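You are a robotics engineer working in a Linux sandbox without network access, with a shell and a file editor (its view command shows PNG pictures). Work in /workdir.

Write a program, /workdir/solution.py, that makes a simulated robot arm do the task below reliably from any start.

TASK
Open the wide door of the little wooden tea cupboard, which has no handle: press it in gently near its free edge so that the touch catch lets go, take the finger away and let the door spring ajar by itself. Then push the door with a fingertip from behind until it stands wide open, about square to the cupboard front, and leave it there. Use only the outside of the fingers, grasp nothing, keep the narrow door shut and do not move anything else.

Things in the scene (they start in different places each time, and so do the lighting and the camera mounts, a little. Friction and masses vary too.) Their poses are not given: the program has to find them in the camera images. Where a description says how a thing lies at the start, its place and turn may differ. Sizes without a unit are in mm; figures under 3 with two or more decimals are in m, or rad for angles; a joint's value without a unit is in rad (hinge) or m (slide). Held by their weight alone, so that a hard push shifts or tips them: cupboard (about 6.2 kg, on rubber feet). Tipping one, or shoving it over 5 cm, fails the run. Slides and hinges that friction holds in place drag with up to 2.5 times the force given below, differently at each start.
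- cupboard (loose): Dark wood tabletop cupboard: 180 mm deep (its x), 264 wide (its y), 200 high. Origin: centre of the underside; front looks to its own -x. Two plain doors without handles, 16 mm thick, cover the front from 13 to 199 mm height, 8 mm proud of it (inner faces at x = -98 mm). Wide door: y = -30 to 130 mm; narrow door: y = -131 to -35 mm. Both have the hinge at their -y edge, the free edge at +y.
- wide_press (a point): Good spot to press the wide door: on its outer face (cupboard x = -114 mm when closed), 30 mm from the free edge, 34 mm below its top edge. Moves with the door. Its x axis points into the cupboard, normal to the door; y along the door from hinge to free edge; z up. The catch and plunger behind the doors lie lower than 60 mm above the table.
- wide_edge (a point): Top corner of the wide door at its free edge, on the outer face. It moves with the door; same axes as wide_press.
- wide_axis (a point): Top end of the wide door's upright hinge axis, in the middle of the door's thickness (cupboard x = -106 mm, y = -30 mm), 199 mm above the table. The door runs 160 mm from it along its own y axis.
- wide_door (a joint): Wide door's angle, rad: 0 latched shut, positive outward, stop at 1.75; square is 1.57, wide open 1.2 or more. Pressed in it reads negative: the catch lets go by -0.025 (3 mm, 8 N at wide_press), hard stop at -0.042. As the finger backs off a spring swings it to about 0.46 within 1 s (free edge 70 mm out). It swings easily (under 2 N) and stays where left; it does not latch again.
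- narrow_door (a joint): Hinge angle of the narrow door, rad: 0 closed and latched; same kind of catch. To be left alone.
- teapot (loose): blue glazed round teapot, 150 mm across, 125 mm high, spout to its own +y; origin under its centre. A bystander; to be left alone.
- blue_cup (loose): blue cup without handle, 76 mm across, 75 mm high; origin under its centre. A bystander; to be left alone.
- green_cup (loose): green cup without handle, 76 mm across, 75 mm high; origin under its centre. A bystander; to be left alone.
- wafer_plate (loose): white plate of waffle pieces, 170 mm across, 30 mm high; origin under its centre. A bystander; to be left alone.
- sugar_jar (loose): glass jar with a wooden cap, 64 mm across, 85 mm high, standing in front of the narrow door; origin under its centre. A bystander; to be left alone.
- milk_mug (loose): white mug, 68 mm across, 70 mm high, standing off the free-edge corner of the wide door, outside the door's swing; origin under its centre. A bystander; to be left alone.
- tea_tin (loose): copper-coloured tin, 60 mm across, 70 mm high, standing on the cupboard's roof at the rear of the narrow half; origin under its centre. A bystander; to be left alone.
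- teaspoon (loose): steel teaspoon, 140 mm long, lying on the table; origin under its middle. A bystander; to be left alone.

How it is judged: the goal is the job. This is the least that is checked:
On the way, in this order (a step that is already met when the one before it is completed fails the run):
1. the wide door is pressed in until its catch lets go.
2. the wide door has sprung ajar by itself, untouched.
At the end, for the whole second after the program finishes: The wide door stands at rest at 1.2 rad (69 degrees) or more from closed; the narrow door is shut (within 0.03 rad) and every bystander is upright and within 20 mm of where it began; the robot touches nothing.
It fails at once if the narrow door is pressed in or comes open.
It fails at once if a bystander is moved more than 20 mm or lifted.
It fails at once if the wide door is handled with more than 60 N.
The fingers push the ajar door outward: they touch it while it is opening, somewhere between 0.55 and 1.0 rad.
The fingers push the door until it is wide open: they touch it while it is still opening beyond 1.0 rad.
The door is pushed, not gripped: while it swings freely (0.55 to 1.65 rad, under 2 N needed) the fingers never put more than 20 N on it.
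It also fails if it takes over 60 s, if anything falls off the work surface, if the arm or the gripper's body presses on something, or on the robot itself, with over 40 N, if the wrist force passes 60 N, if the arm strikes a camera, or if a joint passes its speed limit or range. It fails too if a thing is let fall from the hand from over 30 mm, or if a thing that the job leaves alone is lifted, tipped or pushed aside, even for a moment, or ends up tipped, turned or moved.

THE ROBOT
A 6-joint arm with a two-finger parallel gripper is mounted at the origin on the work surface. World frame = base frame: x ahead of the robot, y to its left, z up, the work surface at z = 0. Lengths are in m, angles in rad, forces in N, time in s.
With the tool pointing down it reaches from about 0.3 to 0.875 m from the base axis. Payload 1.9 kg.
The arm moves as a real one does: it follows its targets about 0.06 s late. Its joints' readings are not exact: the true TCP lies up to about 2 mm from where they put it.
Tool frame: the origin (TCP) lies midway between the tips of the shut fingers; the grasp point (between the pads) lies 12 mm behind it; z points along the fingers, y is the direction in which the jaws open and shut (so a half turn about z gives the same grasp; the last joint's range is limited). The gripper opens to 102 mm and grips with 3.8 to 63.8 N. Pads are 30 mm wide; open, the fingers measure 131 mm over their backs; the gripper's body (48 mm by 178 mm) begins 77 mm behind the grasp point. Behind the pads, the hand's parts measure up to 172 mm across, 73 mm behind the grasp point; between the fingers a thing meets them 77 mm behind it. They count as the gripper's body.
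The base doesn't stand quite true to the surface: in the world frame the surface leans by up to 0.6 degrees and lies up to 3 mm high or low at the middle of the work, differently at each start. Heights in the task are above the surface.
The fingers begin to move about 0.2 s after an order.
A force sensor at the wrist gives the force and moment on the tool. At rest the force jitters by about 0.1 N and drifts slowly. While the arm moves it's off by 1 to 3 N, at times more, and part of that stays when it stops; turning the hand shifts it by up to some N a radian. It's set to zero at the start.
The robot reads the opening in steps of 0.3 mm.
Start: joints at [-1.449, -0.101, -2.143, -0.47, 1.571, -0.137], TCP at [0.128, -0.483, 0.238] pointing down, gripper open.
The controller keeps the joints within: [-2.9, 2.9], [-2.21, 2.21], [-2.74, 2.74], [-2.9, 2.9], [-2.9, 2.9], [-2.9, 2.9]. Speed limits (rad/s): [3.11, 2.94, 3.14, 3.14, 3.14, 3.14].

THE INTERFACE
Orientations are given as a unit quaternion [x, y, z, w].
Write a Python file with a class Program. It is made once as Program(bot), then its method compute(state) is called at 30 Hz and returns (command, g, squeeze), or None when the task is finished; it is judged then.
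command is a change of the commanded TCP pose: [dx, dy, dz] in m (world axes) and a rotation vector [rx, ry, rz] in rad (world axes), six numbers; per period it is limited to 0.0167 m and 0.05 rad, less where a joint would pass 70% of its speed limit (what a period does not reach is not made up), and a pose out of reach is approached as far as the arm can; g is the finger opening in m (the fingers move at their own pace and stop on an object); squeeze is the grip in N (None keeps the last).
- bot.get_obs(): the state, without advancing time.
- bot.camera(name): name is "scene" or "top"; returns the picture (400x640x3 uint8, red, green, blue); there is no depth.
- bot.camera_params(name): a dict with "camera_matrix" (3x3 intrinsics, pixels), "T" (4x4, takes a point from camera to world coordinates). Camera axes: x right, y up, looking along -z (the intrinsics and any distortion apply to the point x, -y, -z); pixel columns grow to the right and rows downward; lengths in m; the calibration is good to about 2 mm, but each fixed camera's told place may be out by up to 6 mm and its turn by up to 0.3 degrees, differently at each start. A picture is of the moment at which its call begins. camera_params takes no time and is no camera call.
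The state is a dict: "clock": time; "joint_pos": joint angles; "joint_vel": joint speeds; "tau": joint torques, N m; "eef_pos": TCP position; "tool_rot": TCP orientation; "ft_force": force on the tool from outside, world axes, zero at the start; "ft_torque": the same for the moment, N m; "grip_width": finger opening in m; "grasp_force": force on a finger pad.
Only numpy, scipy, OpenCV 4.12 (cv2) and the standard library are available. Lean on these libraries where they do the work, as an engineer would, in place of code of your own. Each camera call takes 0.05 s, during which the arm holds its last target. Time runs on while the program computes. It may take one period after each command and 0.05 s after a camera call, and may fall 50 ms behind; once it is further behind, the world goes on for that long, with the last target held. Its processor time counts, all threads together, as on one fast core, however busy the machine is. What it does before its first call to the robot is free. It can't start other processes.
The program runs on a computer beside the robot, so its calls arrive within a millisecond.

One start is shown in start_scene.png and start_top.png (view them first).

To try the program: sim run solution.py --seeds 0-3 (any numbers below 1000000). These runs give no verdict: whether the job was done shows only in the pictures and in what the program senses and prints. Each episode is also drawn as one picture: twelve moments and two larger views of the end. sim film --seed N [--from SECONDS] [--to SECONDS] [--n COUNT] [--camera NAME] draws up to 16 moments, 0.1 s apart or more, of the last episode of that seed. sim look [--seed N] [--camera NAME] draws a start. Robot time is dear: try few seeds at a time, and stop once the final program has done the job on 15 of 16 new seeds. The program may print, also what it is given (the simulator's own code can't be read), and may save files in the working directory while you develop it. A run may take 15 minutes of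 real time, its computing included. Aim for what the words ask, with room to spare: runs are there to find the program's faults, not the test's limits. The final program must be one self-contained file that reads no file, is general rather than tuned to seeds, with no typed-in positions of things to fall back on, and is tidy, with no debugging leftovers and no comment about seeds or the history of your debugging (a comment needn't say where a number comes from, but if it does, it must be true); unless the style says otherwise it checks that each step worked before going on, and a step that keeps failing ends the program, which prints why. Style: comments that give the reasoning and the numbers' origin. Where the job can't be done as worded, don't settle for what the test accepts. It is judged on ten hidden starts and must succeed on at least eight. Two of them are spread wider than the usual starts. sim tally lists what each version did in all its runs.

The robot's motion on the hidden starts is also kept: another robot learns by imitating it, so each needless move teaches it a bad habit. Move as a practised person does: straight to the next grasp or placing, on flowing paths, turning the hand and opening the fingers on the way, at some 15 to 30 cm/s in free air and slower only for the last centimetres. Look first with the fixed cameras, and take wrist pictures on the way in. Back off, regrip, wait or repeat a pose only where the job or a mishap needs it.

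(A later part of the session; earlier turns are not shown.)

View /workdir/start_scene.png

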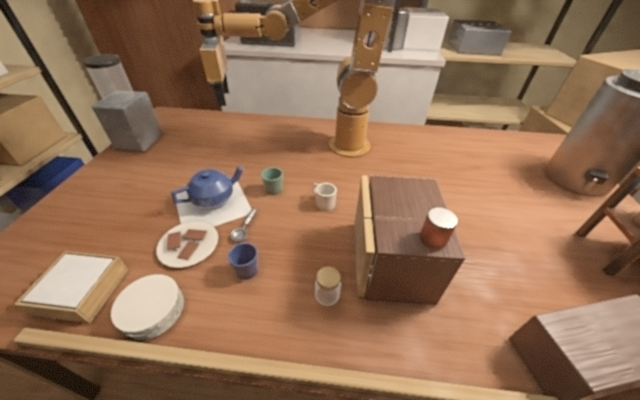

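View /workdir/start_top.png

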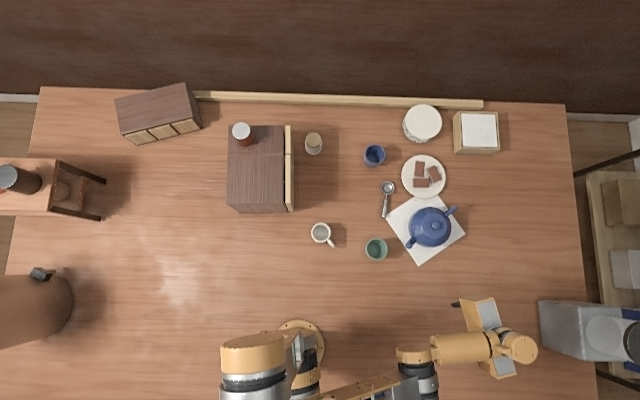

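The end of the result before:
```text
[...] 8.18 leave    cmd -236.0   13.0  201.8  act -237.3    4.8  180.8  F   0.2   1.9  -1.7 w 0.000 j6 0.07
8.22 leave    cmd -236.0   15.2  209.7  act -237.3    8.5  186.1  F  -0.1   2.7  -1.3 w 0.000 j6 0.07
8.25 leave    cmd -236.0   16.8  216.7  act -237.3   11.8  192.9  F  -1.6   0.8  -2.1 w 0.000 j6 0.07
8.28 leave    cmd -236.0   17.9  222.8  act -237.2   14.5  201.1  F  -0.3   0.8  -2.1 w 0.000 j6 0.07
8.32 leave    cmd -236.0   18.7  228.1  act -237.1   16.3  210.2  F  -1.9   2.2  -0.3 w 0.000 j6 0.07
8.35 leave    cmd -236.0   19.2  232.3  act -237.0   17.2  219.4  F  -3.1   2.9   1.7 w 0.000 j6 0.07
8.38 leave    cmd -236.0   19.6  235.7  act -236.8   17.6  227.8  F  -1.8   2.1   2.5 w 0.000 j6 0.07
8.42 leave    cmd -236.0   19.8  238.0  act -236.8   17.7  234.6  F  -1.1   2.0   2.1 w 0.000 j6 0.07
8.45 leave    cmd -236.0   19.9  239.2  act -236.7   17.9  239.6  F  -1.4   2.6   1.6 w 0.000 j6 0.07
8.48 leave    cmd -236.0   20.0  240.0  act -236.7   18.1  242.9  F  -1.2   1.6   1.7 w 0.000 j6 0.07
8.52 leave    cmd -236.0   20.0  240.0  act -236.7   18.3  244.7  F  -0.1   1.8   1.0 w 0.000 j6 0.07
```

View /workdir/pics/film_27_0.png

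```bash
cd /workdir; sim film --seed 0 --from 3.6 --to 5.8 --n 16 --camera scene; sim film --seed 0 --from 3.6 --to 5.8 --n 16 --camera xx
```

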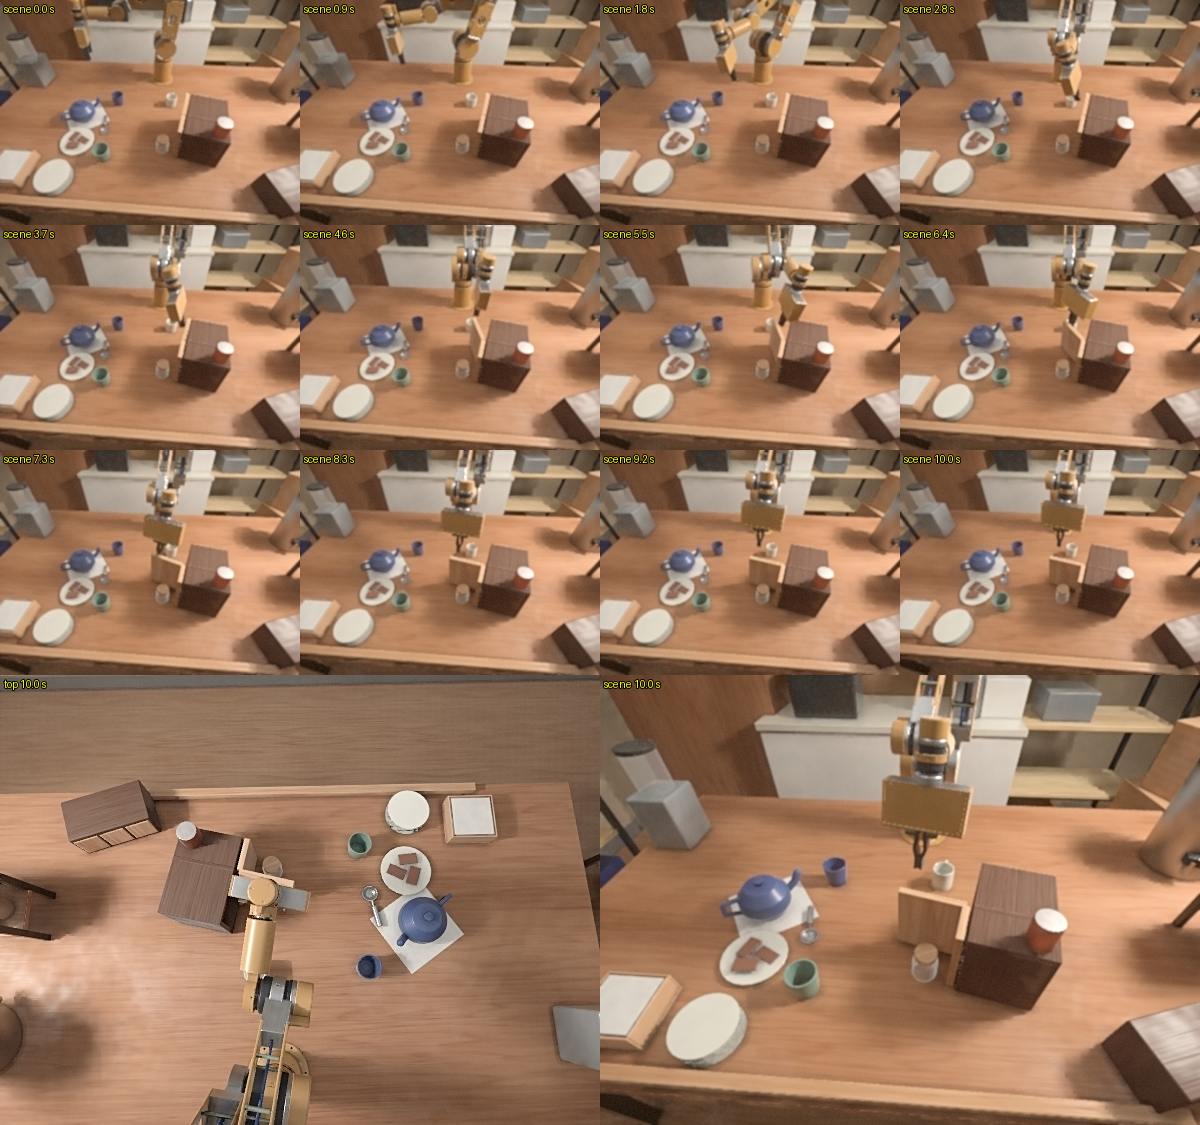

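```text
picture: /workdir/pics/part_0_0.png
refused: cameras: scene, top
```

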